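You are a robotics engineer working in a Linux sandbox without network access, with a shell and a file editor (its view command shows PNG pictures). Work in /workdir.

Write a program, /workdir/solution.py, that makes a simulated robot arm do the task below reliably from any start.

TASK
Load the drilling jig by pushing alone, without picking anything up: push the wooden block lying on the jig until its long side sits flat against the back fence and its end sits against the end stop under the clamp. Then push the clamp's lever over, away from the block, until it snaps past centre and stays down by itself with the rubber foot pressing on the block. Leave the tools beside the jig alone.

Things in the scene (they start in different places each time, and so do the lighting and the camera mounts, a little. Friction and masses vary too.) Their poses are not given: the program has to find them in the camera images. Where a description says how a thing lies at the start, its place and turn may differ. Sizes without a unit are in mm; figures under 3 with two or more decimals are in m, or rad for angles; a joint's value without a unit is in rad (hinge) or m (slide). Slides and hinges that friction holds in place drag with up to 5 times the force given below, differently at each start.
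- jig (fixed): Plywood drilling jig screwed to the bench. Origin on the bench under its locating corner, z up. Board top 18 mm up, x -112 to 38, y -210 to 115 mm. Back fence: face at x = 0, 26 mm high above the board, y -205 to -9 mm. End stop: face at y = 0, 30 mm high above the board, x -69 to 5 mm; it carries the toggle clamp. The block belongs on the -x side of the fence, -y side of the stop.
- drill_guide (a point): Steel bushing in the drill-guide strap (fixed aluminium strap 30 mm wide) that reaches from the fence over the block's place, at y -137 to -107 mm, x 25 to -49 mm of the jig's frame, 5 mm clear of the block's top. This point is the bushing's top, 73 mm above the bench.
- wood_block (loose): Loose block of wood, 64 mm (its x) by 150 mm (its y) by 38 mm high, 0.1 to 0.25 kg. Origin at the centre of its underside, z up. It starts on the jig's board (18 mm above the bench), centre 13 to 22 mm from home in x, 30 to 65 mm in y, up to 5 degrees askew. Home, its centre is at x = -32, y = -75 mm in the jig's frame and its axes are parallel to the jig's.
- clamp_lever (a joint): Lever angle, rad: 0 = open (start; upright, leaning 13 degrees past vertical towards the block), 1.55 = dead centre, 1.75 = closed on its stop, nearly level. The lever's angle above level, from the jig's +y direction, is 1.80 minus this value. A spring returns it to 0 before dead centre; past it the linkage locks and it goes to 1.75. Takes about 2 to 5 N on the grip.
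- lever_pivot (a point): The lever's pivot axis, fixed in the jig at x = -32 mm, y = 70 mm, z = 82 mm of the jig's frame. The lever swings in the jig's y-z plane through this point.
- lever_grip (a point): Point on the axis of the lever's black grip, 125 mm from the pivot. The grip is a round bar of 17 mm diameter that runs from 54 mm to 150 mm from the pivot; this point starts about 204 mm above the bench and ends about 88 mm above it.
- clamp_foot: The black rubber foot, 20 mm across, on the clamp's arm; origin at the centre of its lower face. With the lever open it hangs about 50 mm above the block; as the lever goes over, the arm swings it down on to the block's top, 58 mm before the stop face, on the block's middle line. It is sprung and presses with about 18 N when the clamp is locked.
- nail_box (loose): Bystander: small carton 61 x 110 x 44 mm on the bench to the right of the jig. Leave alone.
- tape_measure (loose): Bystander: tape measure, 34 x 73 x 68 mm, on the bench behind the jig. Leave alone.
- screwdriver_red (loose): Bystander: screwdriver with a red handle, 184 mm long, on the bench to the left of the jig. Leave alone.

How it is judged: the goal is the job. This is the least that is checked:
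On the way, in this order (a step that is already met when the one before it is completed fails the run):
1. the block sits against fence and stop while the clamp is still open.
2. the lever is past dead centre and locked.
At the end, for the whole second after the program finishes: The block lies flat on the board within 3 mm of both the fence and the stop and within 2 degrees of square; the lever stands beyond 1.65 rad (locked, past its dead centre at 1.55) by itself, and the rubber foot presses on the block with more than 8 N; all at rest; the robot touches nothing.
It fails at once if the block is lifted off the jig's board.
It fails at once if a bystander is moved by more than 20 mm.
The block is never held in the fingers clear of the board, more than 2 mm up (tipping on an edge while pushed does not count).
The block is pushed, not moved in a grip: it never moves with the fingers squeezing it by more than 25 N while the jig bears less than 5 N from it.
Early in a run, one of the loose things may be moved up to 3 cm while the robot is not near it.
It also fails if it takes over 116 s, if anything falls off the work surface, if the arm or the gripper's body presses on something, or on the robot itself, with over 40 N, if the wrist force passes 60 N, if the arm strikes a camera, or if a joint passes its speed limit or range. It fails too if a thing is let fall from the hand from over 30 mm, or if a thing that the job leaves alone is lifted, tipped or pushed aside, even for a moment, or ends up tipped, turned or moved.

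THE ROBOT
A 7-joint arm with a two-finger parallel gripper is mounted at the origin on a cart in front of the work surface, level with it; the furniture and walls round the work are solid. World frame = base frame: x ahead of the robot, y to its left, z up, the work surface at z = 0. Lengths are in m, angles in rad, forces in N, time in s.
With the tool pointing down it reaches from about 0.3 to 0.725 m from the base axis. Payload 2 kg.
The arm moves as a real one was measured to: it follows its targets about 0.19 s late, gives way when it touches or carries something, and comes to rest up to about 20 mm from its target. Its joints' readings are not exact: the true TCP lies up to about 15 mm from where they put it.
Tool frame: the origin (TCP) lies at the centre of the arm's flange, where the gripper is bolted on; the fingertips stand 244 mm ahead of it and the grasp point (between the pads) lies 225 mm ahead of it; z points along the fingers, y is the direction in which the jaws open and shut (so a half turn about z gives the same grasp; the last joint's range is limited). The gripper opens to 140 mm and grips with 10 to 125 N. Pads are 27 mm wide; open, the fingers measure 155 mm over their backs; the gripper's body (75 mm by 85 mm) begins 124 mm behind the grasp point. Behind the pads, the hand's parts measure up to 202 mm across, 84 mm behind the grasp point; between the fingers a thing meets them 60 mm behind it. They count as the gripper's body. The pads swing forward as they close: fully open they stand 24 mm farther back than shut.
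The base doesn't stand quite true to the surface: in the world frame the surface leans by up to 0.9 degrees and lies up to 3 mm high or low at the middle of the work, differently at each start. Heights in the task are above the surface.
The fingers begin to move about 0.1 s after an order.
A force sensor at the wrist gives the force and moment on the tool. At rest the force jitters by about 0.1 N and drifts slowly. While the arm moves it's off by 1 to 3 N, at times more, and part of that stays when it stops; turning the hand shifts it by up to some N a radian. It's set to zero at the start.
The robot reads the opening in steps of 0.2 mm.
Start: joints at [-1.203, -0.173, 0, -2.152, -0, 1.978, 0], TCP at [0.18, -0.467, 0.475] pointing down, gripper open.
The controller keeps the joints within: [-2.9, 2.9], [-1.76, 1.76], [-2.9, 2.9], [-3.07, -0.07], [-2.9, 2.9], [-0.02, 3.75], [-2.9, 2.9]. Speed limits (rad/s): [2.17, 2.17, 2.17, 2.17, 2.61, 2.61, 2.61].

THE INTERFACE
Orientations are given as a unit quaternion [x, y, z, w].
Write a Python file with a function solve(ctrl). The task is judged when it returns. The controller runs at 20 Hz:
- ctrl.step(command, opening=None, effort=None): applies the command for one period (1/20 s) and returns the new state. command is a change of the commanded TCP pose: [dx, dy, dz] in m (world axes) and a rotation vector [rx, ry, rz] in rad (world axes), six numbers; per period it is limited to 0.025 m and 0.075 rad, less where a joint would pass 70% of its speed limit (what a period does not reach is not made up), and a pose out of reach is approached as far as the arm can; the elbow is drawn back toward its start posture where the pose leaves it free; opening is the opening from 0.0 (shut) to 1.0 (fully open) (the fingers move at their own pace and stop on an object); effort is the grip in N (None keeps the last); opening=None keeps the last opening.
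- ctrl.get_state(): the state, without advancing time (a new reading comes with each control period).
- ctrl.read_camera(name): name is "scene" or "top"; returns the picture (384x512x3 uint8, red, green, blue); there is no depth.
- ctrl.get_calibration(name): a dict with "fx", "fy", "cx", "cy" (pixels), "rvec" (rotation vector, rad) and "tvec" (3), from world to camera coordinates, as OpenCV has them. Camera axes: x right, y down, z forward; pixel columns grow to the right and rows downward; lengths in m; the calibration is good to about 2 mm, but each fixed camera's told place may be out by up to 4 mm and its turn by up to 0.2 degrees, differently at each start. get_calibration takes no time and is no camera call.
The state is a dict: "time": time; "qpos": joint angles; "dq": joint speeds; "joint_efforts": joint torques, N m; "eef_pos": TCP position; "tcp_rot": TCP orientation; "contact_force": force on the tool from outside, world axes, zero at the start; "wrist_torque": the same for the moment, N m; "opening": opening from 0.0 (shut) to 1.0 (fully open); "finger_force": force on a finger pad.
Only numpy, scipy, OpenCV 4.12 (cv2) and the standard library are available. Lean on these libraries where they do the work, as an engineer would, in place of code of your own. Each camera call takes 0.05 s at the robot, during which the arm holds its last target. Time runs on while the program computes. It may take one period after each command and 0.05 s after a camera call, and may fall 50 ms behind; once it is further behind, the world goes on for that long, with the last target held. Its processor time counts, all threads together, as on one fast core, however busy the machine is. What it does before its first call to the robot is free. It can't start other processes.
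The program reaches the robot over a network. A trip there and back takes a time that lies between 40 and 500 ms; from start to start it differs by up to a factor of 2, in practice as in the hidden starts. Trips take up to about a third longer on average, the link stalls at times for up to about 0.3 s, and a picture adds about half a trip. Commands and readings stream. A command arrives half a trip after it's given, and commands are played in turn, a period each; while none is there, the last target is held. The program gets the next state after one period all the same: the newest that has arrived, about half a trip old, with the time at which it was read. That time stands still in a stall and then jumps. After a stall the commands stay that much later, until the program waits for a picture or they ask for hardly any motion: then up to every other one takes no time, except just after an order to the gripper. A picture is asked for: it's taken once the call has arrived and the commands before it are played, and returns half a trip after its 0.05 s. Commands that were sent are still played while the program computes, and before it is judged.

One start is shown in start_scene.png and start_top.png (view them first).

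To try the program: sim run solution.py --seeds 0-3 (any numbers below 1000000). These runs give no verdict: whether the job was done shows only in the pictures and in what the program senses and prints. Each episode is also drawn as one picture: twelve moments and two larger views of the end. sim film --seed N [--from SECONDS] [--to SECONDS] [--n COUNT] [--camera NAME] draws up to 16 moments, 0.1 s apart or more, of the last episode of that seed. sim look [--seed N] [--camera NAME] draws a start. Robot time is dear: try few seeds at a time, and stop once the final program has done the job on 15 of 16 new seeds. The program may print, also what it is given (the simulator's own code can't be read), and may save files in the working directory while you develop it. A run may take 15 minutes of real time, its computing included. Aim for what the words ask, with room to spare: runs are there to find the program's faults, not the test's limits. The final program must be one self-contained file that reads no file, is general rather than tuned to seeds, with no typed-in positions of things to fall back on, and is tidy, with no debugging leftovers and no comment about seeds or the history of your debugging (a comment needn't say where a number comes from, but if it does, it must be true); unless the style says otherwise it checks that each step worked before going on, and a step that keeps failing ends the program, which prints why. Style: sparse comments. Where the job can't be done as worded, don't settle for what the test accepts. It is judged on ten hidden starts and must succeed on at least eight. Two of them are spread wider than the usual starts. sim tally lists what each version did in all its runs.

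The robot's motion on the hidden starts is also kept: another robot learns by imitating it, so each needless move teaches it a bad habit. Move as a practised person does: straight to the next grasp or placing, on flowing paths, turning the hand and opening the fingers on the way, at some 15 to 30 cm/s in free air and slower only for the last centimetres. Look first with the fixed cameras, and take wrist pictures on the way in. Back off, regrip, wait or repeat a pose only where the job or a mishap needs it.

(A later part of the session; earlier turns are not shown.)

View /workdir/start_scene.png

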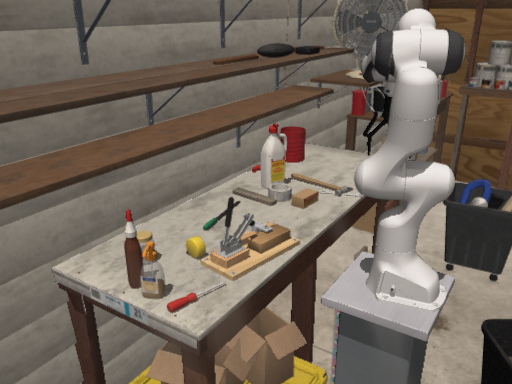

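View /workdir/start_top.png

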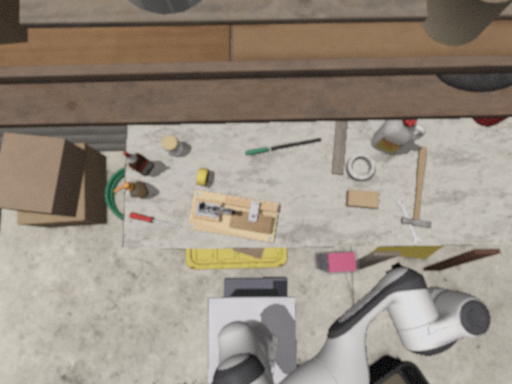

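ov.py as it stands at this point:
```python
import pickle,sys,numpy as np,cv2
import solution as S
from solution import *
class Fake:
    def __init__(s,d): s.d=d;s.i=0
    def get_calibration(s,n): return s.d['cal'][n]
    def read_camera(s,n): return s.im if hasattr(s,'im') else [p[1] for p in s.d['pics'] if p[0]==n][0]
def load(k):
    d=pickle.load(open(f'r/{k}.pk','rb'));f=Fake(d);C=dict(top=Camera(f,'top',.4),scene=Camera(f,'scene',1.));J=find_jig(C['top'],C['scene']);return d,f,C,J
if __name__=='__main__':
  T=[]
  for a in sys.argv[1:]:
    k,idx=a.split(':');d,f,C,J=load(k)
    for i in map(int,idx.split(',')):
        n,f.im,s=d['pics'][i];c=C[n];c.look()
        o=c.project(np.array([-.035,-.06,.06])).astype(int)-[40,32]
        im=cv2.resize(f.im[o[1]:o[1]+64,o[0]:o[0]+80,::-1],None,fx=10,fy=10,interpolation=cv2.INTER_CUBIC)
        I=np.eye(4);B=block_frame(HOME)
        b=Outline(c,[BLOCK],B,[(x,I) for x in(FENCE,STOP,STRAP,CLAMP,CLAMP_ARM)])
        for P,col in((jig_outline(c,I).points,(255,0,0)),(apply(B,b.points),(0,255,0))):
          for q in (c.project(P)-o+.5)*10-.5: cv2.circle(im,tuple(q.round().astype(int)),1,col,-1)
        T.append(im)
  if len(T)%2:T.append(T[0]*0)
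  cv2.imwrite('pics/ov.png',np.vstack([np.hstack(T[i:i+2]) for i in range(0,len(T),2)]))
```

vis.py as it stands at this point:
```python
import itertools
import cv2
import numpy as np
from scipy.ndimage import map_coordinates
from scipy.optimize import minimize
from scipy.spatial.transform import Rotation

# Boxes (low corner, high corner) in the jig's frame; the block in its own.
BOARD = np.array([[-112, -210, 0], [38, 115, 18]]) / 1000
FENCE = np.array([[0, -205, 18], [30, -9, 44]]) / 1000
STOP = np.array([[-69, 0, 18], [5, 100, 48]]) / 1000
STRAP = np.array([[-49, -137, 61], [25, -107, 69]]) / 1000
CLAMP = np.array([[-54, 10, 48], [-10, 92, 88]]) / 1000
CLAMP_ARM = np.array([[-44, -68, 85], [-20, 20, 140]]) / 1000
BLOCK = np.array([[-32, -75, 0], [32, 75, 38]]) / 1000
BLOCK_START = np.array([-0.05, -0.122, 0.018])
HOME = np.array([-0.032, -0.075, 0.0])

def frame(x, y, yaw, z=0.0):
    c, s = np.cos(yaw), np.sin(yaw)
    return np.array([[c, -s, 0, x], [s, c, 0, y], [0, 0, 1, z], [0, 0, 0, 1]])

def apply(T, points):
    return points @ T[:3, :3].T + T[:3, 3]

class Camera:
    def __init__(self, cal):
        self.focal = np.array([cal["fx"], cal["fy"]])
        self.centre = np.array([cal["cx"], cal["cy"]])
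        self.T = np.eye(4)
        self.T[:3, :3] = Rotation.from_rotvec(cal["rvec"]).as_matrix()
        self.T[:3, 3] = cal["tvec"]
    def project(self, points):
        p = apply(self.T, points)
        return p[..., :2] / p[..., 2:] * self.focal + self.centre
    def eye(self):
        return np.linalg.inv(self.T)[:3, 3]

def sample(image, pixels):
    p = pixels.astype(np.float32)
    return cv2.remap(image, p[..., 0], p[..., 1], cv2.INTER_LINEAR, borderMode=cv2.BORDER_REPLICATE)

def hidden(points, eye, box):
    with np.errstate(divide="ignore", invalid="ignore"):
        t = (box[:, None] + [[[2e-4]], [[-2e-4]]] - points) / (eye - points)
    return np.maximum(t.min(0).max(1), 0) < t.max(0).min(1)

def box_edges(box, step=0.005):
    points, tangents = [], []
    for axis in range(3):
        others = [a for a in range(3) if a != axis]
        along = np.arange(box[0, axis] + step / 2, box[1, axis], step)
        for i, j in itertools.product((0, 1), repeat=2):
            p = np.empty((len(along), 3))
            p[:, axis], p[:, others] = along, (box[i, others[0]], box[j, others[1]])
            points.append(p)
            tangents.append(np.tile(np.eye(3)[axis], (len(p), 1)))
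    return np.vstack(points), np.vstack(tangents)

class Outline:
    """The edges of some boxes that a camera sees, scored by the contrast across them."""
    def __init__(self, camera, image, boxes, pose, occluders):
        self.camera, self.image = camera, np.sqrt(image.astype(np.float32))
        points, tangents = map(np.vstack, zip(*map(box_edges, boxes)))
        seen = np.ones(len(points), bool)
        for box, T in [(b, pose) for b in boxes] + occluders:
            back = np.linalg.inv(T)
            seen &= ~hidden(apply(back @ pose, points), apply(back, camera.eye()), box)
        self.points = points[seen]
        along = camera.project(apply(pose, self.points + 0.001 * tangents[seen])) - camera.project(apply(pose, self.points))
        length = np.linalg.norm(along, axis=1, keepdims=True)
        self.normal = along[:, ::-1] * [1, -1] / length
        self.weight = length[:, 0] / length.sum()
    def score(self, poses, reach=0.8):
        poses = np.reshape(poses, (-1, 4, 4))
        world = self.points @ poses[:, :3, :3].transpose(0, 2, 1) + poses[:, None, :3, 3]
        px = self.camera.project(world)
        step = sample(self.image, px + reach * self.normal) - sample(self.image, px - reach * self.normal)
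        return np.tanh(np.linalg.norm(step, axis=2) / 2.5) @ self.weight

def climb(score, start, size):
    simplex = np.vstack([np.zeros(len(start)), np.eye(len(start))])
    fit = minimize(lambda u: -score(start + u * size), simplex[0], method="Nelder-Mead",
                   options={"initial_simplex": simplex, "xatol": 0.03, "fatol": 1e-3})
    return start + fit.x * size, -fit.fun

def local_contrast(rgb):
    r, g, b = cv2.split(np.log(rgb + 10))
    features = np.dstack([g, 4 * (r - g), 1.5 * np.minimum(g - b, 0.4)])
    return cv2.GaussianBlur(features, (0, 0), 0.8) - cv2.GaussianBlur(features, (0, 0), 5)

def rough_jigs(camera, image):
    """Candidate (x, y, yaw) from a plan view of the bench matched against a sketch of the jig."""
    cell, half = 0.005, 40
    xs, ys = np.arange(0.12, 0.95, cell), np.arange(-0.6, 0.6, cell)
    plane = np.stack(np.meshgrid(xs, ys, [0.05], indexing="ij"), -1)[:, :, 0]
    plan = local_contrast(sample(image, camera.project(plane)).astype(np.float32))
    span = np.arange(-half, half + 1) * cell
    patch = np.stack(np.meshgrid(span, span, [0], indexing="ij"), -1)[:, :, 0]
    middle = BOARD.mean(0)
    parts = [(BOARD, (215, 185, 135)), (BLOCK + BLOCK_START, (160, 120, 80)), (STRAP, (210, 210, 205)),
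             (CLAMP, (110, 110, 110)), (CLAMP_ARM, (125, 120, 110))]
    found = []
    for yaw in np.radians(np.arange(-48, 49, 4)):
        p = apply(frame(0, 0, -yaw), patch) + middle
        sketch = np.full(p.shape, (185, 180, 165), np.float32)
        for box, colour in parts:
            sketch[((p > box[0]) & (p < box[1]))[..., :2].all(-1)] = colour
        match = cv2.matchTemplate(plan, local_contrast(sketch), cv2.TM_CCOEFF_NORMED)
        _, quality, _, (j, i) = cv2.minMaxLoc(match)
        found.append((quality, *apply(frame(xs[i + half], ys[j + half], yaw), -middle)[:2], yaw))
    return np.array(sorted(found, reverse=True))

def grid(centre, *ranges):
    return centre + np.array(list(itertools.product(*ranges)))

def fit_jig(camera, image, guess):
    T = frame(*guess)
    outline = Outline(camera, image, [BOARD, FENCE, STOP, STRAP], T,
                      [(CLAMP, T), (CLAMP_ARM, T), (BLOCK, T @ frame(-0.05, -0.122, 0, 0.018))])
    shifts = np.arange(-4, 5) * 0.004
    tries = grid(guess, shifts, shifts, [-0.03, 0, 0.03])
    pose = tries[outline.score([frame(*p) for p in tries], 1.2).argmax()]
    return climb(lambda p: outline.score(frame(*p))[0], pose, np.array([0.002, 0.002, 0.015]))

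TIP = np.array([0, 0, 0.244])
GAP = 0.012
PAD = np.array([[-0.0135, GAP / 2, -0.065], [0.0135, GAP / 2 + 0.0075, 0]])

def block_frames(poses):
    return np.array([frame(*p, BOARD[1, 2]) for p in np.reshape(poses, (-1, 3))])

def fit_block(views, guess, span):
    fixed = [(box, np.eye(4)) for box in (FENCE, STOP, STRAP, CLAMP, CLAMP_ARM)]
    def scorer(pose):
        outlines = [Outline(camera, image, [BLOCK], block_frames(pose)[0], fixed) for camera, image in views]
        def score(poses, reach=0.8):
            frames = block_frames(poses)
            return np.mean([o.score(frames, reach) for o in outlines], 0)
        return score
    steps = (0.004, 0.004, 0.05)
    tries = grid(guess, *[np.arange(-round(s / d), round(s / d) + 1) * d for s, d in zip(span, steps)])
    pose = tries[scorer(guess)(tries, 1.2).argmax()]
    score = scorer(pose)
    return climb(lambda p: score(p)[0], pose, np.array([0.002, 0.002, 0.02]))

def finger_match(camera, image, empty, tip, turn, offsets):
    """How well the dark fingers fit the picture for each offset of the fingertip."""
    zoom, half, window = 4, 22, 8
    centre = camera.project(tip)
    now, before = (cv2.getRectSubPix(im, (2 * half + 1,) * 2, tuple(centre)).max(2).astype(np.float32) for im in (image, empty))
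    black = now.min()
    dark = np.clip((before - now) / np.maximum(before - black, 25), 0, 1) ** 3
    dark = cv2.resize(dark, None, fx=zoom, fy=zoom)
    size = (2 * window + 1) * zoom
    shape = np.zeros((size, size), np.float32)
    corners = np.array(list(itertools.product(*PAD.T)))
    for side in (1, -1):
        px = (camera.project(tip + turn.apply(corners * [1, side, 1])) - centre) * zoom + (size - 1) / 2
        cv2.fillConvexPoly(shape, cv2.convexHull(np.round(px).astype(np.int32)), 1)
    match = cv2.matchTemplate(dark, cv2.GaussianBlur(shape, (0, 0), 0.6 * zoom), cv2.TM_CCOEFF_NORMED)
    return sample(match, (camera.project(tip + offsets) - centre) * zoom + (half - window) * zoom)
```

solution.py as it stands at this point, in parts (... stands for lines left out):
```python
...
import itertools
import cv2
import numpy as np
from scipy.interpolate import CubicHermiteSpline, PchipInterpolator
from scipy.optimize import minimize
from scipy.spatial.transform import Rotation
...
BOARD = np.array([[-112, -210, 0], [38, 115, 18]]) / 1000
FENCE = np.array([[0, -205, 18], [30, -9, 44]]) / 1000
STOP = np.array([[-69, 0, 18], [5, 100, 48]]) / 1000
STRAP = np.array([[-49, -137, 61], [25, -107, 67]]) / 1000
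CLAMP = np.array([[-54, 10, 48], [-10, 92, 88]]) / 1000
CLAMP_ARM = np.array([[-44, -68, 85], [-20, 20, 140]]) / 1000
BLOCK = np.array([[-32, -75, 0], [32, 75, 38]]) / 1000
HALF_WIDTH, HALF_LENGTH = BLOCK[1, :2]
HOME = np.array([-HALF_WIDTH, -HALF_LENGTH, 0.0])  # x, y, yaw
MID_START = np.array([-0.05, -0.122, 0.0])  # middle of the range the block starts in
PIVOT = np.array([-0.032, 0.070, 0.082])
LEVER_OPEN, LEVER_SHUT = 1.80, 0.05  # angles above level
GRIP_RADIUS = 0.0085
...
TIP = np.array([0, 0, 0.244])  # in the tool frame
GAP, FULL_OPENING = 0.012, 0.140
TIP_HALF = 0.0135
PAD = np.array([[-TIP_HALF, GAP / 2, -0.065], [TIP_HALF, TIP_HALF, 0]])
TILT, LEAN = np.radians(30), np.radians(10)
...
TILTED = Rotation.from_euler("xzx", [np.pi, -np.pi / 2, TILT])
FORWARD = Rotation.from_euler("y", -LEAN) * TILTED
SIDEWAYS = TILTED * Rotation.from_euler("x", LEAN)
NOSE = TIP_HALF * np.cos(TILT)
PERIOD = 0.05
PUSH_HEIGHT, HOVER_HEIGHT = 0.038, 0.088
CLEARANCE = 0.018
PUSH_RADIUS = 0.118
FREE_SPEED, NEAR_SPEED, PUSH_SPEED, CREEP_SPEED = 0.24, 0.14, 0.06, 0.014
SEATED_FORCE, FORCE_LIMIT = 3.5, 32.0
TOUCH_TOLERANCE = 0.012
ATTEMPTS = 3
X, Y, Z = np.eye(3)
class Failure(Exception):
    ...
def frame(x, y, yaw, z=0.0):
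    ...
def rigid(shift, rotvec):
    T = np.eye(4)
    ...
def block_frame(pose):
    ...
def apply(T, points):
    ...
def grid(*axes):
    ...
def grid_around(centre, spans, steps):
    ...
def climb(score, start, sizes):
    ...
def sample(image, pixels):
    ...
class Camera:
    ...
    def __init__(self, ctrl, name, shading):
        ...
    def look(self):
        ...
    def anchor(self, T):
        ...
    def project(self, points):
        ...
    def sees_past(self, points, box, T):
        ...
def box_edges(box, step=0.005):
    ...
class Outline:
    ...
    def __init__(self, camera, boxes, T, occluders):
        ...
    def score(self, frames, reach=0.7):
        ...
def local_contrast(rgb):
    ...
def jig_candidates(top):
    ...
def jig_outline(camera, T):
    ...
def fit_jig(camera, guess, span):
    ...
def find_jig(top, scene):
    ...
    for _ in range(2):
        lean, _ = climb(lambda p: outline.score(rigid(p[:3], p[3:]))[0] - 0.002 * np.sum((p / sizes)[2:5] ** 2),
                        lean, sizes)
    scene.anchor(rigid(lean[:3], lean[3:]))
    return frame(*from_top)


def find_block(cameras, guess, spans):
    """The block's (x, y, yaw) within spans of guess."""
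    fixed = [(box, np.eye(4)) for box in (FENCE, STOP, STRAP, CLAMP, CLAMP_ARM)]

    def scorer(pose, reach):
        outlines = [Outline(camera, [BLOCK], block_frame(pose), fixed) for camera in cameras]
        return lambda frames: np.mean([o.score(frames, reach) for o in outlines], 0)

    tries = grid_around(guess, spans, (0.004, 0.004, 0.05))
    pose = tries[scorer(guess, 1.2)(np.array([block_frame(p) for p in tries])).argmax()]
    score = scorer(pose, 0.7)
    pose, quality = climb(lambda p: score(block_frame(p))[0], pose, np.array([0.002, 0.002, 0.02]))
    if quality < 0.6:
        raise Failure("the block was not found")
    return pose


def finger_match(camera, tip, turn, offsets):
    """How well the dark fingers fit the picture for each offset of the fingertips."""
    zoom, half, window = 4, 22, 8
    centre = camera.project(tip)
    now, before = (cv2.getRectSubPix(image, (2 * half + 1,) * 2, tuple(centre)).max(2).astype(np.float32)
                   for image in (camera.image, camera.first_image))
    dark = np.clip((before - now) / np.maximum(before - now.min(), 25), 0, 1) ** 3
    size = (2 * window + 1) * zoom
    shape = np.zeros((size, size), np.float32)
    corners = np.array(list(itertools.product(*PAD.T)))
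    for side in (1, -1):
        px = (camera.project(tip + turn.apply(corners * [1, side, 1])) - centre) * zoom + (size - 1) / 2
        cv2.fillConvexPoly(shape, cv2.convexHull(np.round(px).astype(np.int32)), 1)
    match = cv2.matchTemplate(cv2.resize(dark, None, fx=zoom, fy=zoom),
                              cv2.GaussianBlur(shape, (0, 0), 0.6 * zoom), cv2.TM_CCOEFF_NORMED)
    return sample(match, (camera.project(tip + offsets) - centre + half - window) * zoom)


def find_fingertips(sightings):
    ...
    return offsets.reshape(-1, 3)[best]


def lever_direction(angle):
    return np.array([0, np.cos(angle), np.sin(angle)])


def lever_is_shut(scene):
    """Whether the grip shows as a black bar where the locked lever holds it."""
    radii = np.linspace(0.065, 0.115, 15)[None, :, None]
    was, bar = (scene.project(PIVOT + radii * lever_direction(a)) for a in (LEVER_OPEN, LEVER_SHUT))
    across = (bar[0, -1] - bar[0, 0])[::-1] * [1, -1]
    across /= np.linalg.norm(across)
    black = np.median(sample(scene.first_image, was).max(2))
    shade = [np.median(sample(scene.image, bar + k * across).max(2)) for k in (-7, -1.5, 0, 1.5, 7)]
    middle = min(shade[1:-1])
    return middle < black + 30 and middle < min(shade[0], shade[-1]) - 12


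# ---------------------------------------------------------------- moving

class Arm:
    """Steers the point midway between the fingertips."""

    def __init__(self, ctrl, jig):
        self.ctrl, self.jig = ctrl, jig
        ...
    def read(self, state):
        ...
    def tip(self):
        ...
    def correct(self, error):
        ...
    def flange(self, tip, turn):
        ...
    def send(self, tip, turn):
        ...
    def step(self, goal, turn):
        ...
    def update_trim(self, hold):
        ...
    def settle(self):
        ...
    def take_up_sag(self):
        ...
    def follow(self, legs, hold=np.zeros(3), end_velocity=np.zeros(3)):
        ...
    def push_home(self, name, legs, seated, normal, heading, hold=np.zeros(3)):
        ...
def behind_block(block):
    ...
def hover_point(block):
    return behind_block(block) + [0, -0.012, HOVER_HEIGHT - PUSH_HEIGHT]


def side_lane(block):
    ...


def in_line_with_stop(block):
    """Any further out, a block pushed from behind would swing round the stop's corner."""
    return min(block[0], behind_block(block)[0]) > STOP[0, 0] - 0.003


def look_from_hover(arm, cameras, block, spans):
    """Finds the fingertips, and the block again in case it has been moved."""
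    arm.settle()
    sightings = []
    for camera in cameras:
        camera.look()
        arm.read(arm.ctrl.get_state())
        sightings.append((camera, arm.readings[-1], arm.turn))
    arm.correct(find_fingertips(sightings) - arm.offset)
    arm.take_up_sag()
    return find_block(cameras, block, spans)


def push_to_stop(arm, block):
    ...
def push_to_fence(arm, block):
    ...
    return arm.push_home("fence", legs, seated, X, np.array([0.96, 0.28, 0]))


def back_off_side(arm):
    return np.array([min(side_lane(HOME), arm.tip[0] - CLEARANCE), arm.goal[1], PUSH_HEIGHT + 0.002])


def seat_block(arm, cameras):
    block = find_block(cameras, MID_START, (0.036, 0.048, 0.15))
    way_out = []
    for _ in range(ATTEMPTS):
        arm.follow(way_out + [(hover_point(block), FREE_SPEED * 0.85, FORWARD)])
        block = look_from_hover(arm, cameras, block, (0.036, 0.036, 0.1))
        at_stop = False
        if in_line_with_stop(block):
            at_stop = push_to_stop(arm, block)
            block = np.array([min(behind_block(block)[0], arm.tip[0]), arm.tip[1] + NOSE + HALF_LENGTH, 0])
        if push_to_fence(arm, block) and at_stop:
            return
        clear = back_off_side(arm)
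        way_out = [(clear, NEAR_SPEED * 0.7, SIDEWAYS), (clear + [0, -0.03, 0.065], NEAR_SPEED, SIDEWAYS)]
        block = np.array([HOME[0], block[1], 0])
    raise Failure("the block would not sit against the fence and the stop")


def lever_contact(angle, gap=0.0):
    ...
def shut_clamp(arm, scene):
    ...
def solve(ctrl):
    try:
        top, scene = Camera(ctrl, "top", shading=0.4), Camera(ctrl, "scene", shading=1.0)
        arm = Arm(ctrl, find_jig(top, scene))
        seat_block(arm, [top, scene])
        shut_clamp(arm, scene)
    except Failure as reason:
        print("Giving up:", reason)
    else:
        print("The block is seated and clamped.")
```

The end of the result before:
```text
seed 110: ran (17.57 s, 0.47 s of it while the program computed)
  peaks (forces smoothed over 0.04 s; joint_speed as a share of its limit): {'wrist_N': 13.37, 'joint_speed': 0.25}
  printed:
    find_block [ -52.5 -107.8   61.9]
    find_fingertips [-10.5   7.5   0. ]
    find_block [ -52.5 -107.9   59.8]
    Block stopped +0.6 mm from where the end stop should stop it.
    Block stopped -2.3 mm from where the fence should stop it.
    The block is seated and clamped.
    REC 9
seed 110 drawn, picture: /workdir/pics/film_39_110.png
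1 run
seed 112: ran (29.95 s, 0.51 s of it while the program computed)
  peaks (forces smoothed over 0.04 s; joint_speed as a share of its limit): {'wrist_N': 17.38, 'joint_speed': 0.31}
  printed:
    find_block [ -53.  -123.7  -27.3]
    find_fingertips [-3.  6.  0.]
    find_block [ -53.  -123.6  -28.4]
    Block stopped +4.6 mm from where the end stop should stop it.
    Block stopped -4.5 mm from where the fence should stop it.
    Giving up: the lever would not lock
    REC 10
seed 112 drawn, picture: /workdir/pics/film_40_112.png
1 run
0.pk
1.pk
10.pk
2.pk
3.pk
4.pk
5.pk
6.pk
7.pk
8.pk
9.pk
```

```bash
cd /workdir; cat > dbg.py <<'E'
from ov import *
d,f,C,J=load(10);s=C['scene'];T=[]
radii = np.linspace(0.065, 0.115, 15)[None, :, None]
was, bar = (s.project(PIVOT + radii * lever_direction(a)) for a in (LEVER_OPEN, LEVER_SHUT))
f.im=d['pics'][4][1];s.look()
across = (bar[0, -1] - bar[0, 0])[::-1] * [1, -1];across /= np.linalg.norm(across)
print(np.median(sample(s.first_image, was).max(2)),[int(np.median(sample(s.image, bar + k * across).max(2))) for k in range(-9,10)])
o=bar[0,7].astype(int)-30
a=cv2.resize(f.im[o[1]:o[1]+60,o[0]:o[0]+60,::-1],None,fx=8,fy=8,interpolation=cv2.INTER_NEAREST);T.append(a)
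d,f,C,J=load(9);print(J[:2,3])
for i in(2,3):
    n,f.im,st=d['pics'][i];c=C[n];o=c.project(np.array([-.05,-.17,.05])).astype(int)-[40,40]
    T.append(cv2.resize(f.im[o[1]:o[1]+80,o[0]:o[0]+80,::-1],None,fx=6,fy=6,interpolation=cv2.INTER_CUBIC))
cv2.imwrite('pics/ov.png',np.hstack(T))
E
python dbg.py
```

View /workdir/pics/ov.png

View /workdir/pics/film_38_110.png

```text
46.0 [220, 217, 209, 197, 187, 171, 126, 87, 85, 87, 89, 94, 113, 140, 174, 202, 189, 167, 153]
[0.5792599  0.08695983]
```

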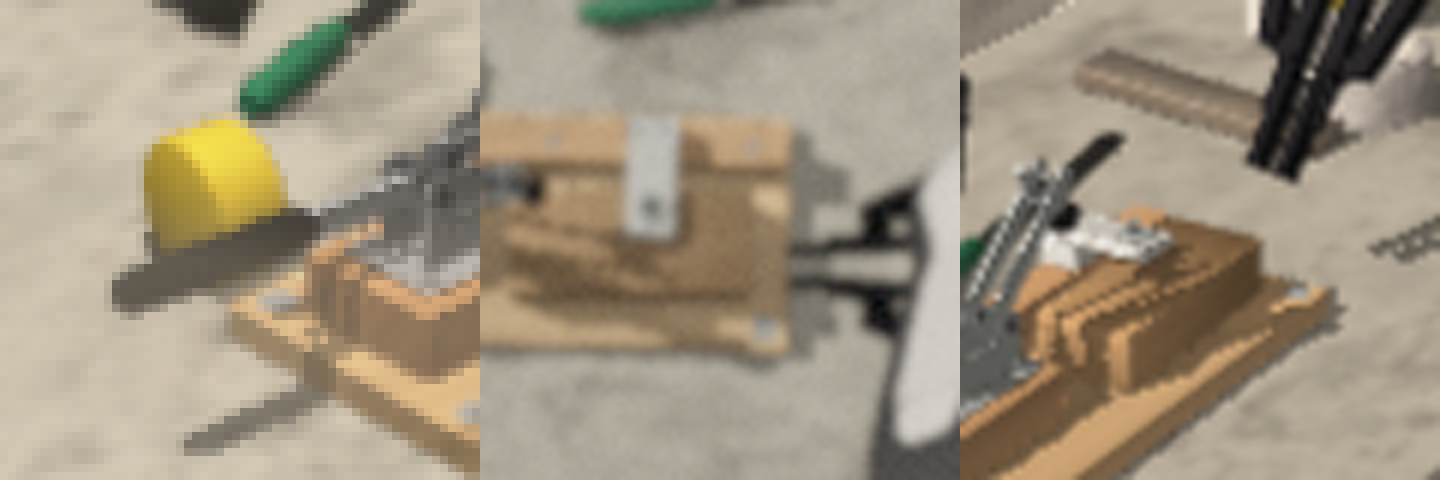

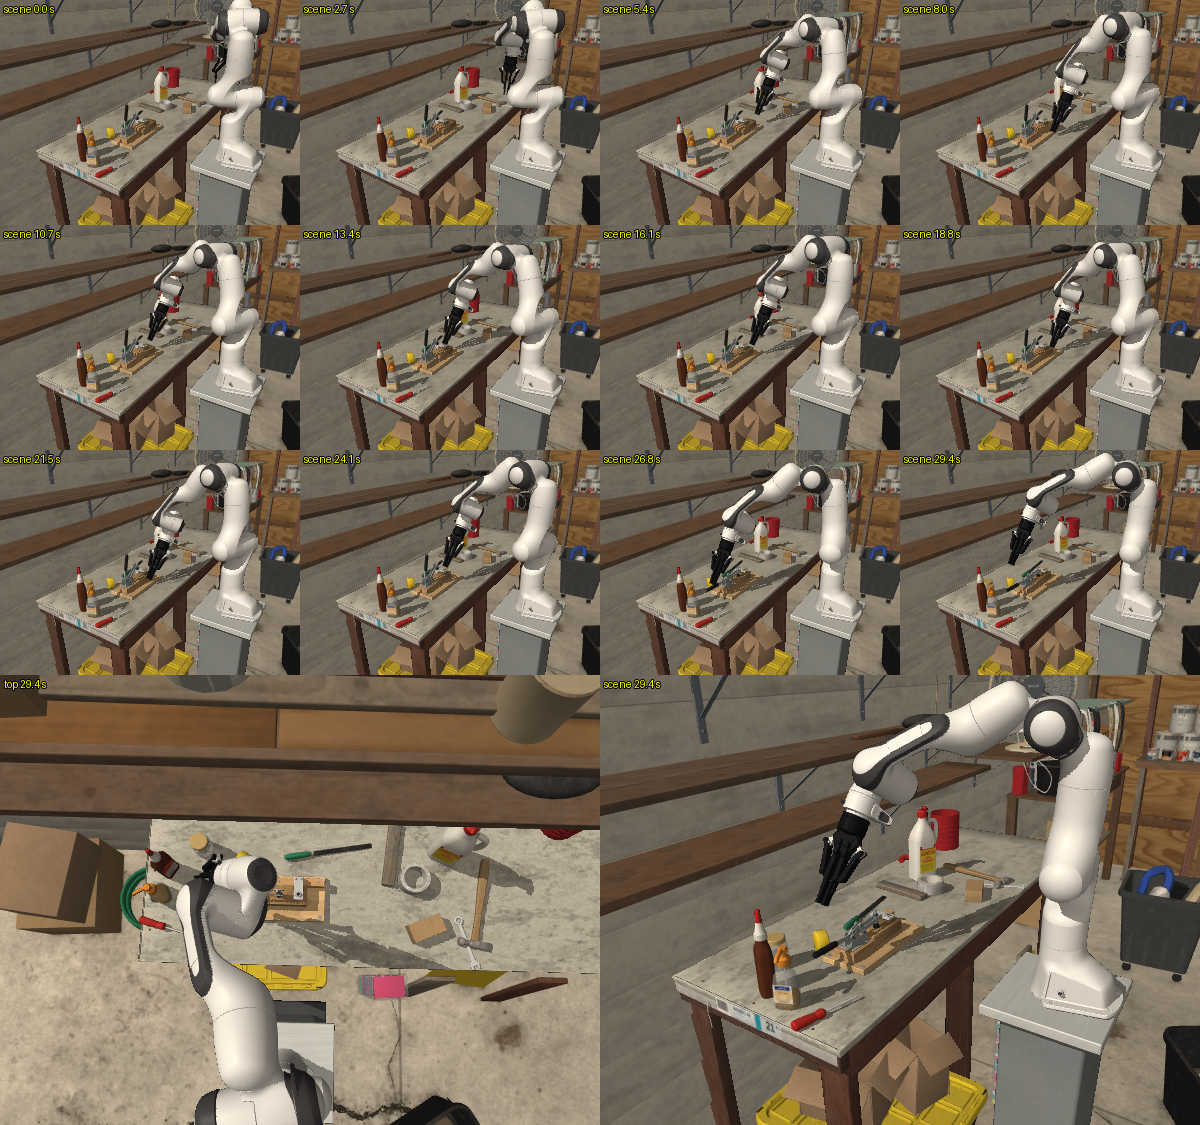

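```bash
cd /workdir; cat > nz.py <<'E'
from ov import *
import solution as S,copy
np.set_printoptions(precision=1,suppress=True,linewidth=200)
rng=np.random.default_rng(0);u=np.array([1e3,1e3,57.3])
def trial(d0,sig=1.6):
    d=dict(cal=d0['cal'],pics=[(n,np.clip(im+rng.normal(0,sig,im.shape)+.5,0,255).astype(np.uint8),s) for n,im,s in d0['pics'][:4]])
    f=Fake(d);C=dict(top=Camera(f,'top',.4),scene=Camera(f,'scene',1.));J=find_jig(C['top'],C['scene']);cs=list(C.values())
    b=find_block(cs,MID_START,(.036,.048,.15));sg=[]
    for n,f.im,s in d['pics'][2:4]:
        C[n].look();R=Rotation.from_quat(s['tcp_rot'])
        sg.append((C[n],apply(np.linalg.inv(J),s['eef_pos']+R.apply(TIP)),Rotation.from_matrix(J[:3,:3]).inv()*R))
    return np.r_[np.r_[J[:2,3],np.arctan2(J[1,0],J[0,0])]*u,b*u,find_fingertips(sg)*1e3,find_block(cs,b,(.036,.036,.1))*u]
if __name__=='__main__':
  d=pickle.load(open('r/9.pk','rb'))
  for i in range(16): print(trial(d))
  f=Fake(d);t,s=Camera(f,'top',.4),Camera(f,'scene',1.);c=jig_candidates(t)
  for x in c[:6]:
    a,q=fit_jig(t,x,.012);b,r=fit_jig(s,a,.024);print(x*u,a*u,'%.3f'%q,b*u,'%.3f'%r)
E
python nz.py; python ov.py 9:0,1
```

View /workdir/pics/ov.png

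```text
[ 579.2   87.1   -0.1  -83.8  -71.2   -0.1  -10.5    7.5    0.   -52.3 -108.1    3.4]
[ 579.4   87.    -0.1  -52.8 -107.5    3.5  -10.5    7.5    0.   -84.2  -69.9   -0.5]
[ 579.3   87.1   -0.2  -84.1  -73.7    0.   -10.5    7.5    0.   -52.3 -108.     3.6]
[ 579.    87.1   -0.1  -83.1 -109.9    2.9  -10.5    7.5    0.   -83.1 -110.2    1.5]
[ 579.3   87.    -0.1  -52.4 -107.6    3.7  -10.5    7.5    0.   -84.2 -110.     1. ]
[ 579.1   87.1   -0.1  -52.5 -107.8    3.5  -10.5    7.5    0.   -83.9  -68.9   -0.4]
[ 579.3   87.1   -0.1  -52.4 -108.1    3.6  -10.5    7.5    0.   -84.2  -73.3    0.8]
[ 579.2   87.3   -0.1  -82.7 -110.     3.1  -10.5    7.5    0.   -52.4 -107.6    3.6]
[ 579.    87.4   -0.1  -52.6 -108.3    3.6  -10.5    7.5    0.   -52.3 -108.1    3.5]
[ 579.3   87.    -0.1  -52.6 -107.7    3.6  -10.5    7.5    0.   -84.3  -69.    -0.6]
[ 579.1   87.1   -0.1  -52.1 -108.3    3.6  -10.5    7.5    0.   -84.   -73.2    1.2]
[ 578.9   87.1   -0.1  -52.2 -108.1    3.7  -10.5    7.5    0.   -83.7  -72.7    1.4]
[ 578.8   86.9    0.   -84.1  -75.4    0.4  -10.5    7.5    0.   -82.7 -110.3    1.7]
[ 579.1   87.    -0.2  -52.6 -108.1    3.5  -10.5    7.5    0.   -52.5 -108.     3.7]
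[ 579.2   87.    -0.1  -84.   -73.1    0.9  -10.5    7.5    0.   -52.1 -108.1    3.4]
[ 579.2   86.9   -0.1  -52.2 -107.9    3.5  -10.5    7.5    0.   -52.4 -107.7    3.5]
[580.2  84.8  -4. ] [579.2  86.9  -0.2] 0.810 [584.9  86.6  -0.3] 1.165
[577.   87.5   0. ] [579.3  87.   -0.1] 0.817 [585.   86.5  -0.3] 1.164
[578.6  90.    4. ] [579.3  86.8  -0.2] 0.813 [585.   86.7  -0.3] 1.165
[583.3  81.9  -8. ] [579.3  86.8  -0.2] 0.800 [585.   86.3  -0.3] 1.164
[585.   87.2   8. ] [579.3  88.   -0.1] 0.800 [584.9  86.6  -0.3] 1.165
[586.3  89.2  12. ] [579.3  88.1  -0.1] 0.795 [585.   86.5  -0.3] 1.165
```

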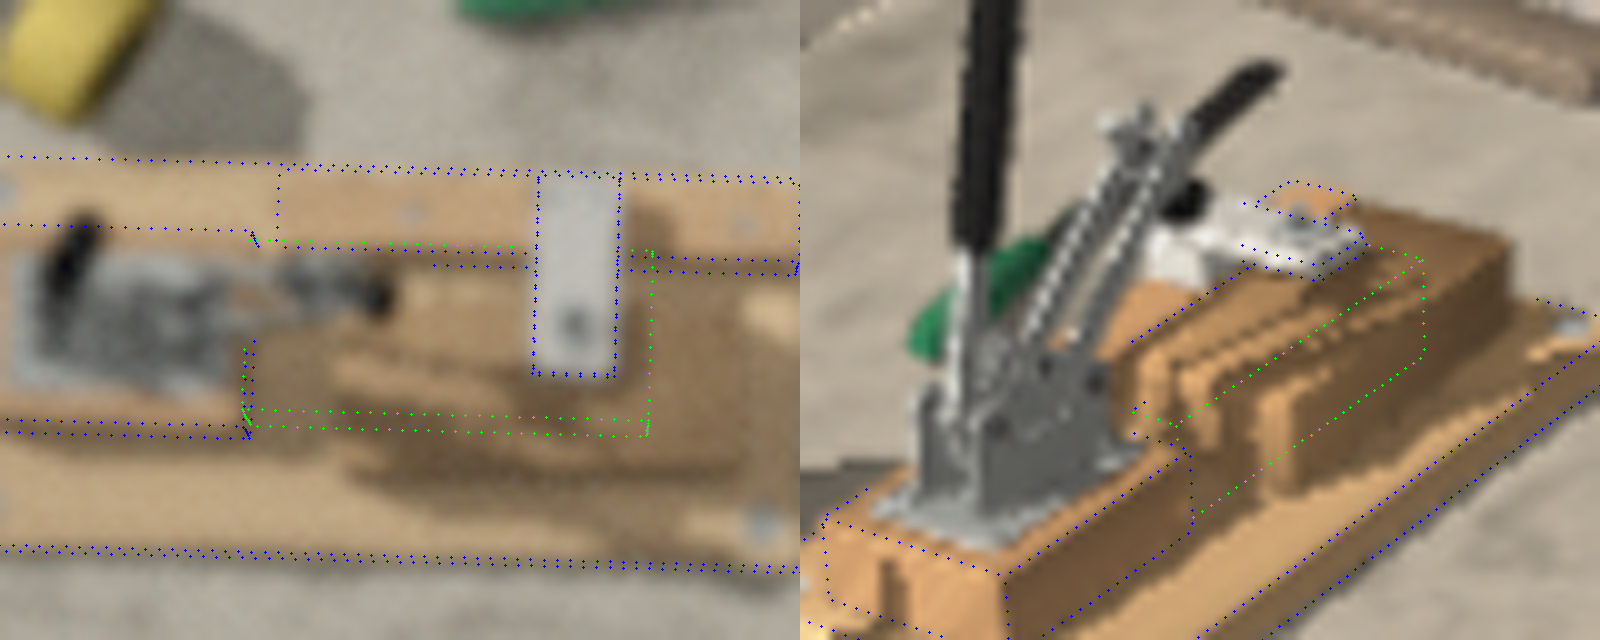

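```bash
cd /workdir; cat > red.py <<'E'
from ov import *
T=[]
for k in (9,10,0,1,2,3,4,5,6,7,8):
    d,f,C,J=load(k);r=[]
    G=grid(np.arange(.04,-.13,-.001),np.arange(.02,-.25,-.001),[.056])[:,:,0]
    for n,c in C.items():
        l=np.log(cv2.GaussianBlur(c.image.astype(np.float32),(0,0),.6)+5);m=l[...,0]-l[...,1]
        r.append(cv2.applyColorMap(np.clip(sample(m,c.project(G))*600,0,255).astype(np.uint8),cv2.COLORMAP_TURBO))
    T.append(np.hstack(r))
T.append(T[0]*0)
cv2.imwrite('pics/ov.png',np.vstack([np.hstack(T[i:i+3]) for i in range(0,12,3)]))
E
python red.py
```

View /workdir/pics/ov.png

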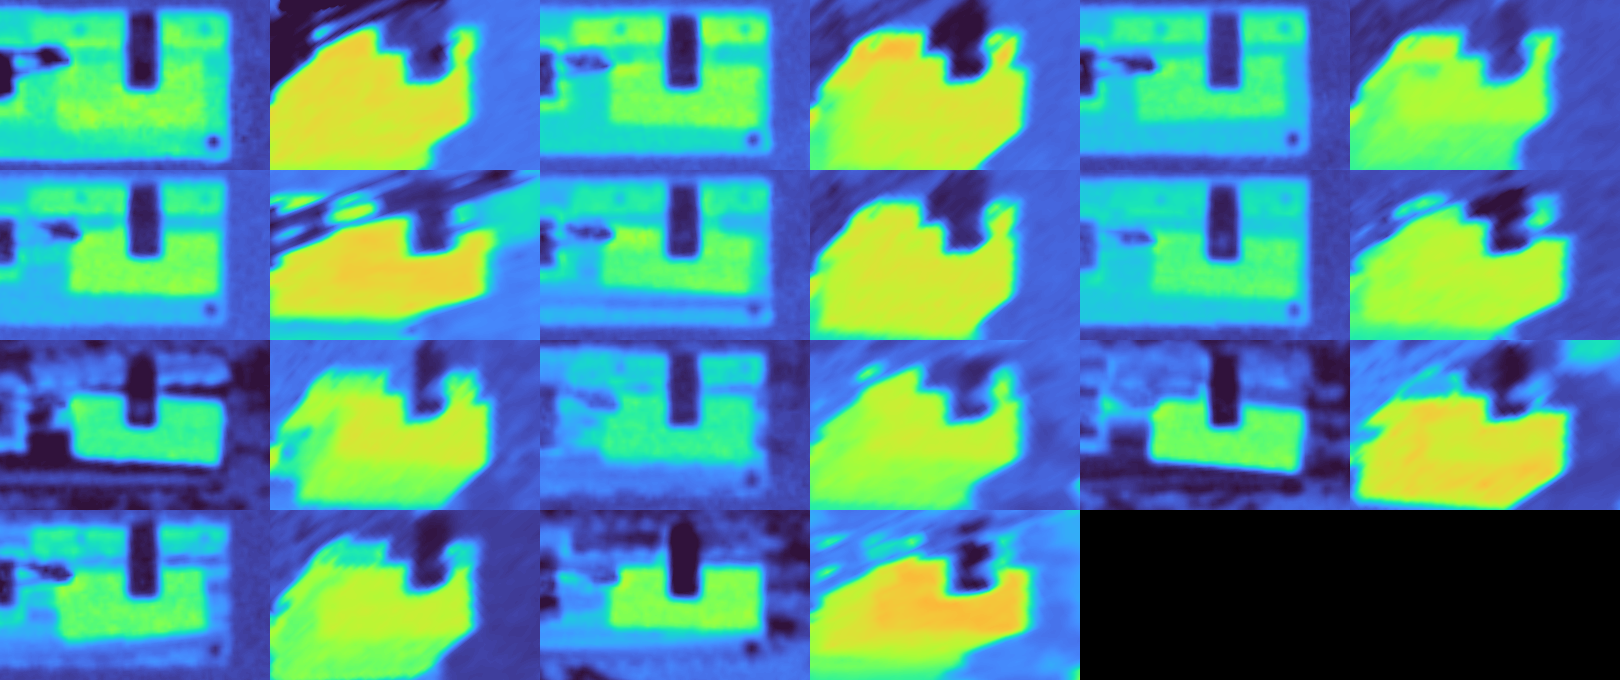

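```bash
cd /workdir; cp solution.py v1.py; python - <<'E'
s=open('solution.py').read()
a=s.index("def find_block");b=s.index("def finger_match")
s=s[:a]+'''def find_block(top):
    """The block's (x, y, yaw). It is redder than the board, in shadow as in light."""
    cell, height = 0.002, BOARD[1, 2] + BLOCK[1, 2]
    plan = grid(np.arange(-0.14, 0.02, cell), np.arange(-0.28, 0.02, cell), [height])[:, :, 0]
    log = np.log(cv2.GaussianBlur(top.image.astype(np.float32), (0, 0), 0.6) + 5)
    redness = sample(log[..., 0] - log[..., 1], top.project(plan))
    free = (plan[..., 0] < 0) & (plan[..., 1] < 0)
    seen = np.all([top.sees_past(plan.reshape(-1, 3), box, np.eye(4)) for box in (STRAP, CLAMP_ARM)], 0)
    likeness = np.clip((redness - np.percentile(redness[free], 88) + 0.045) / 0.04, -1, 1)
    likeness = np.where(free, likeness * seen.reshape(free.shape), -1).astype(np.float32)
    face = grid(np.linspace(-0.030, 0.030, 16), np.linspace(-0.073, 0.073, 37)).reshape(-1, 2)

    def score(poses):
        x, y, yaw = np.reshape(poses, (-1, 3)).T[:, :, None]
        c, s = np.cos(yaw), np.sin(yaw)
        points = np.dstack([x + c * face[:, 0] - s * face[:, 1], y + s * face[:, 0] + c * face[:, 1]])
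        return sample(likeness, (points - plan[0, 0, :2])[..., ::-1] / cell).mean(1)

    tries = grid_around(MID_START - [0.01, 0.01, 0], (0.030, 0.060, 0.2), (0.006, 0.006, 0.1))
    pose, quality = climb(lambda p: score(p)[0], tries[score(tries).argmax()], np.array([0.003, 0.003, 0.04]))
    if quality < 0.3:
        raise Failure("the block was not found")
    return pose


'''+s[b:]
a=s.index("def lever_is_shut");b=s.index("# ---------------------------------------------------------------- moving")
s=s[:a]+'''def grip_contrast(scene, angle):
    """How much darker than its flanks the picture is along the grip of a lever at this angle."""
    bar = scene.project(PIVOT + np.linspace(0.065, 0.125, 15)[None, :, None] * lever_direction(angle))
    across = (bar[0, -1] - bar[0, 0])[::-1] * [1, -1]
    across /= np.linalg.norm(across)
    shade = [np.median(sample(scene.image, bar + k * across).max(2)) + 5 for k in (-7, -1.5, 0, 1.5, 7)]
    return min(shade[0], shade[-1]) / min(shade[1:-1])


def lever_is_shut(scene):
    return grip_contrast(scene, LEVER_SHUT) > max(1.3, grip_contrast(scene, LEVER_OPEN))


'''+s[b:]
s=s.replace("def look_from_hover(arm, cameras, block, spans):","def look_from_hover(arm, top, scene):").replace("    for camera in cameras:\n        camera.look()","    for camera in (top, scene):\n        camera.look()")
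s=s.replace("return find_block(cameras, block, spans)","return find_block(top)").replace("def seat_block(arm, cameras):","def seat_block(arm, top, scene):")
s=s.replace("find_block(cameras, MID_START, (0.036, 0.048, 0.15))","find_block(top)").replace("look_from_hover(arm, cameras, block, (0.036, 0.036, 0.1))","look_from_hover(arm, top, scene)").replace("seat_block(arm, [top, scene])","seat_block(arm, top, scene)")
s=s.replace('''    return behind_block(block) + [0, -0.012, HOVER_HEIGHT - PUSH_HEIGHT]
''','''    """Behind the block and beyond the board, where the fingers show against the bench."""
    x, y, _ = behind_block(block)
    return np.array([x, min(y, BOARD[0, 1]) - 0.012, HOVER_HEIGHT])
''')
open('solution.py','w').write(s)
E
cat > nz2.py <<'E'
from ov import *
import v1,time,solution as S
np.set_printoptions(precision=1,suppress=True,linewidth=200);u=np.array([1e3,1e3,57.3]);rng=np.random.default_rng(0)
cl=S.climb
def c2(*a):
    r=cl(*a);c2.q=r[1];return r
S.climb=c2
for k in range(11):
    d,f,C,J=load(k);old=v1.find_block(list(C.values()),MID_START-[.002,0,0],(.012,.03,.1));print(k,'old',old*u)
    for n,im,s in d['pics']:
        if n=='top':
            R=[]
            for i in range(5):
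                f.im=np.clip(im+rng.normal(0,1.6,im.shape)+.5,0,255).astype(np.uint8);C[n].look();t=time.time();R.append(find_block(C[n])*u)
            print('    ',np.mean(R,0),np.ptp(R,axis=0),'%.2f %.2fs'%(c2.q,time.time()-t))
    r=[]
    for n,f.im,s in d['pics']:
        if n=='scene': C[n].look();r.append('%.1f/%.1f%s'%(grip_contrast(C[n],LEVER_SHUT),grip_contrast(C[n],LEVER_OPEN),'*'*bool(lever_is_shut(C[n]))))
    print('     lever',r)
E
python nz2.py
```

```text
0 old [ -47.  -108.2    3.4]
     [ -48.5 -111.3    1.8] [2.5 3.2 2. ] 0.70 0.02s
     [ -48.4 -111.3    2. ] [2.2 3.3 2. ] 0.71 0.02s
     lever ['1.3/2.7', '1.3/2.7', '1.3/2.8', '1.3/2.8', '2.8/0.9*']
1 old [ -52.8 -122.5   -0.4]
     [ -52.7 -123.2   -0.7] [0.8 1.3 0.8] 0.74 0.02s
     [ -52.8 -124.8   -0.8] [0.5 1.1 0.4] 0.74 0.02s
     lever ['0.8/5.1', '0.8/5.2', '5.1/0.2*']
2 old [ -48.8 -114.6   -2.9]
     [ -48.8 -119.1   -4. ] [0.2 0.1 0.2] 0.70 0.02s
     [ -48.8 -119.1   -4.1] [0.1 0.1 0.2] 0.70 0.02s
     lever ['1.7/5.3', '1.7/5.4', '6.7/1.0*']
3 old [ -54.1 -124.5   -2.5]
     [ -55.1 -127.1   -2.8] [0.2 0.2 0.3] 0.75 0.02s
     [ -55.8 -124.    -1.8] [2.3 0.6 1.6] 0.74 0.02s
     lever ['0.7/7.1', '0.7/7.0', '3.7/1.0*']
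4 old [ -48.3 -126.9   -2.7]
     [ -48.2 -126.3   -3.5] [0.4 0.3 0.3] 0.65 0.02s
     [ -48.1 -126.2   -3.7] [0.1 0.4 0.3] 0.66 0.02s
     lever ['1.7/3.6', '1.7/3.6', '3.4/1.0*']
5 old [ -47.1 -116.1   -0.8]
     [ -48.3 -116.1   -0.4] [1.  0.6 1. ] 0.73 0.02s
     [ -48.5 -116.1   -0.4] [0.8 0.6 0.7] 0.73 0.02s
     [-36.  -75.3  -0.5] [0.4 0.2 0.3] 0.56 0.02s
     [-36.  -75.3  -0.8] [1.1 0.4 1.3] 0.55 0.02s
     lever ['1.1/3.2', '1.1/3.2', '1.0/3.2', '1.1/3.2', '1.1/0.4', '2.5/0.9*']
6 old [ -53.2 -125.3   -4.4]
     [ -52.9 -126.2   -5.5] [0.4 0.3 0.5] 0.66 0.02s
     [ -54.7 -129.5   -7.3] [0.1 0.3 0.3] 0.72 0.02s
     [-33.2 -75.7   0.5] [0.9 0.4 0.6] 0.42 0.02s
     [-32.9 -75.7   0.6] [0.8 0.4 0.4] 0.42 0.02s
     lever ['0.9/9.1', '0.9/8.8', '0.9/9.1', '0.9/9.1', '0.8/0.1', '8.2/1.4*']
7 old [ -51.8 -110.1    4. ]
     [ -54.  -109.4    3.6] [0.2 0.4 0.1] 0.74 0.02s
     [ -54.  -109.5    3.7] [0.3 0.3 0.3] 0.74 0.02s
     [-34.8 -75.4  -1. ] [0.6 0.2 0.7] 0.56 0.02s
     [-34.9 -75.4  -1. ] [0.6 0.1 0.6] 0.56 0.02s
     lever ['1.7/4.0', '1.7/4.0', '1.6/4.0', '1.7/4.0', '1.4/0.2*', '3.1/1.0*']
8 old [ -46.8 -125.3   -0.7]
     [ -48.9 -123.5   -1.1] [0.3 0.9 0.5] 0.67 0.02s
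     [ -49.5 -125.1   -1.7] [0.4 0.1 0.4] 0.70 0.02s
     [ -35.5 -121.7    0.5] [0.9 0.2 0.8] 0.62 0.02s
     lever ['0.7/2.6', '0.7/2.6', '0.7/2.6', '2.1/0.9*']
9 old [ -52.3 -107.9    3.6]
     [ -63.1 -110.3    5.2] [3.2 1.2 3.1] 0.78 0.02s
     [ -62.  -111.7    5.2] [3.5 4.1 2.7] 0.78 0.02s
     lever ['1.8/4.8', '1.8/4.8', '6.8/1.0*']
10 old [ -53.  -123.6   -1.8]
     [ -54.2 -124.    -1.7] [0.1 0.2 0.1] 0.76 0.02s
     [ -54.1 -123.9   -1.8] [0.1 0.2 0.2] 0.76 0.02s
     lever ['1.4/3.9', '1.4/3.9', '2.1/1.0*', '2.1/1.1*', '2.1/1.1*']
```

```bash
cd /workdir; python - <<'E'
s=open('solution.py').read()
s=s.replace('''def find_block(top):
    """The block's (x, y, yaw). It is redder than the board, in shadow as in light."""''','''def block_colour_score(top):
    """A function that scores block poses by colour: the block is redder than the board, even in shadow."""''')
a=s.index("    tries = grid_around(MID_START");b=s.index("def finger_match")
s=s[:a]+'''    return score


def find_block(top, scene):
    """The block's (x, y, yaw): roughly by its colour, then by its edges as well."""
    colour = block_colour_score(top)
    tries = grid_around(MID_START - [0.01, 0.01, 0], (0.030, 0.060, 0.2), (0.006, 0.006, 0.1))
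    rough = tries[colour(tries).argmax()]
    fixed = [(box, np.eye(4)) for box in (FENCE, STOP, STRAP, CLAMP, CLAMP_ARM)]
    outlines = [Outline(camera, [BLOCK], block_frame(rough), fixed) for camera in (top, scene)]

    def score(poses):
        frames = np.array([block_frame(pose) for pose in poses])
        return colour(poses) + np.mean([outline.score(frames) for outline in outlines], 0)

    tries = grid_around(rough, (0.012, 0.009, 0.08), (0.003, 0.003, 0.04))
    pose, _ = climb(lambda p: score([p])[0], tries[score(tries).argmax()], np.array([0.002, 0.002, 0.02]))
    if colour(pose)[0] < 0.2:
        raise Failure("the block was not found")
    return pose


'''+s[b:]
s=s.replace("find_block(top)","find_block(top, scene)")
s=s.replace("def grip_contrast(scene, angle):","def grip_contrast(scene, image, angle):").replace("sample(scene.image, bar","sample(image, bar")
s=s.replace('''    return grip_contrast(scene, LEVER_SHUT) > max(1.3, grip_contrast(scene, LEVER_OPEN))
''','''    background = grip_contrast(scene, scene.first_image, LEVER_SHUT)
    shut, upright = (grip_contrast(scene, scene.image, angle) for angle in (LEVER_SHUT, LEVER_OPEN))
    return shut > max(1.4, 1.15 * background, upright)
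''')
open('solution.py','w').write(s)
s=open('nz2.py').read()
s=s.replace("for n,im,s in d['pics']:\n        if n=='top':","P=d['pics']\n    for j,(n,im,s) in enumerate(P):\n        if n=='top':\n            f.im=P[j+1][1];C['scene'].look()").replace("find_block(C[n])","find_block(C[n],C['scene'])")
s=s.replace("grip_contrast(C[n],","grip_contrast(C[n],C[n].image,").replace("c2.q,","block_colour_score(C[n])(R[-1]/u)[0],")
open('nz2.py','w').write(s)
E
python nz2.py
```

```text
0 old [ -47.  -108.2    3.4]
     [ -47.2 -108.5    3.2] [0.3 0.2 0.4] 0.70 0.05s
     [ -47.  -111.6    1. ] [0.3 0.5 0.4] 0.71 0.05s
     lever ['1.3/2.7', '1.3/2.7', '1.3/2.8', '1.3/2.8', '2.8/0.9*']
1 old [ -52.8 -122.5   -0.4]
     [ -52.6 -123.    -0.5] [0.1 0.3 0.2] 0.74 0.04s
     [ -52.4 -123.8   -0.3] [0.3 1.1 0.3] 0.74 0.04s
     lever ['0.8/5.1', '0.8/5.2', '5.1/0.2*']
2 old [ -48.8 -114.6   -2.9]
     [ -48.7 -115.4   -3.4] [0.1 0.2 0.1] 0.69 0.05s
     [ -48.7 -115.3   -3.2] [0.2 0.3 0.5] 0.70 0.04s
     lever ['1.7/5.3', '1.7/5.4', '6.7/1.0*']
3 old [ -54.1 -124.5   -2.5]
     [ -54.5 -124.    -2.3] [0.2 0.3 0.4] 0.75 0.05s
     [ -54.5 -123.9   -2.4] [0.1 0.3 0.4] 0.74 0.05s
     lever ['0.7/7.1', '0.7/7.0', '3.7/1.0*']
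4 old [ -48.3 -126.9   -2.7]
     [ -48.3 -126.8   -3.1] [0.3 0.3 0.3] 0.64 0.05s
     [ -48.3 -126.7   -3.2] [0.2 0.3 0.4] 0.66 0.05s
     lever ['1.7/3.6', '1.7/3.6', '3.4/1.0*']
5 old [ -47.1 -116.1   -0.8]
     [ -47.6 -116.1   -0.5] [0.2 0.3 0.5] 0.73 0.05s
     [ -47.8 -116.2   -0.4] [0.2 0.5 0.2] 0.73 0.04s
     [-34.7 -75.4   1.1] [1.2 0.3 0.9] 0.55 0.05s
     [-34.4 -75.5   1.3] [0.8 0.5 1. ] 0.53 0.04s
     lever ['1.1/3.2', '1.1/3.2', '1.0/3.2', '1.1/3.2', '1.1/0.4', '2.5/0.9*']
6 old [ -53.2 -125.3   -4.4]
     [ -53.  -125.9   -4.7] [0.1 0.3 0.4] 0.66 0.05s
     [ -53.5 -126.4   -5.5] [0.2 0.1 0.5] 0.71 0.05s
     [-32.4 -75.3   0.7] [0.  0.2 0.2] 0.42 0.04s
     [-32.4 -75.4   0.6] [0.2 0.2 0.4] 0.42 0.04s
     lever ['0.9/9.1', '0.9/8.8', '0.9/9.1', '0.9/9.1', '0.8/0.1', '8.2/1.4*']
7 old [ -51.8 -110.1    4. ]
     [ -52.4 -109.6    3.9] [0.5 0.2 0.4] 0.74 0.05s
     [ -52.5 -109.6    3.7] [0.2 0.2 0.5] 0.73 0.05s
     [-33.  -75.3   0.6] [0.3 0.2 0.2] 0.54 0.05s
     [-33.2 -75.3   0.5] [0.4 0.1 0.4] 0.54 0.04s
     lever ['1.7/4.0', '1.7/4.0', '1.6/4.0', '1.7/4.0', '1.4/0.2', '3.1/1.0*']
8 old [ -46.8 -125.3   -0.7]
     [ -47.  -125.    -1.2] [0.3 0.1 0.3] 0.66 0.04s
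     [ -47.2 -125.2   -1.3] [0.3 0.3 0.5] 0.69 0.04s
     [ -33.4 -120.8    0.8] [0.2 0.7 0.1] 0.60 0.04s
     lever ['0.7/2.6', '0.7/2.6', '0.7/2.6', '2.1/0.9*']
9 old [ -52.3 -107.9    3.6]
     [ -53.9 -108.7    3.5] [0.8 0.5 0.7] 0.74 0.04s
     [ -53.7 -108.9    3.8] [0.4 0.7 0.5] 0.74 0.05s
     lever ['1.8/4.8', '1.8/4.8', '6.8/1.0*']
10 old [ -53.  -123.6   -1.8]
     [ -53.5 -123.9   -1.3] [0.3 0.4 0.3] 0.76 0.05s
     [ -53.5 -123.8   -1.5] [0.2 0.5 0.2] 0.76 0.05s
     lever ['1.4/3.9', '1.4/3.9', '2.1/1.0*', '2.1/1.1*', '2.1/1.1*']
```

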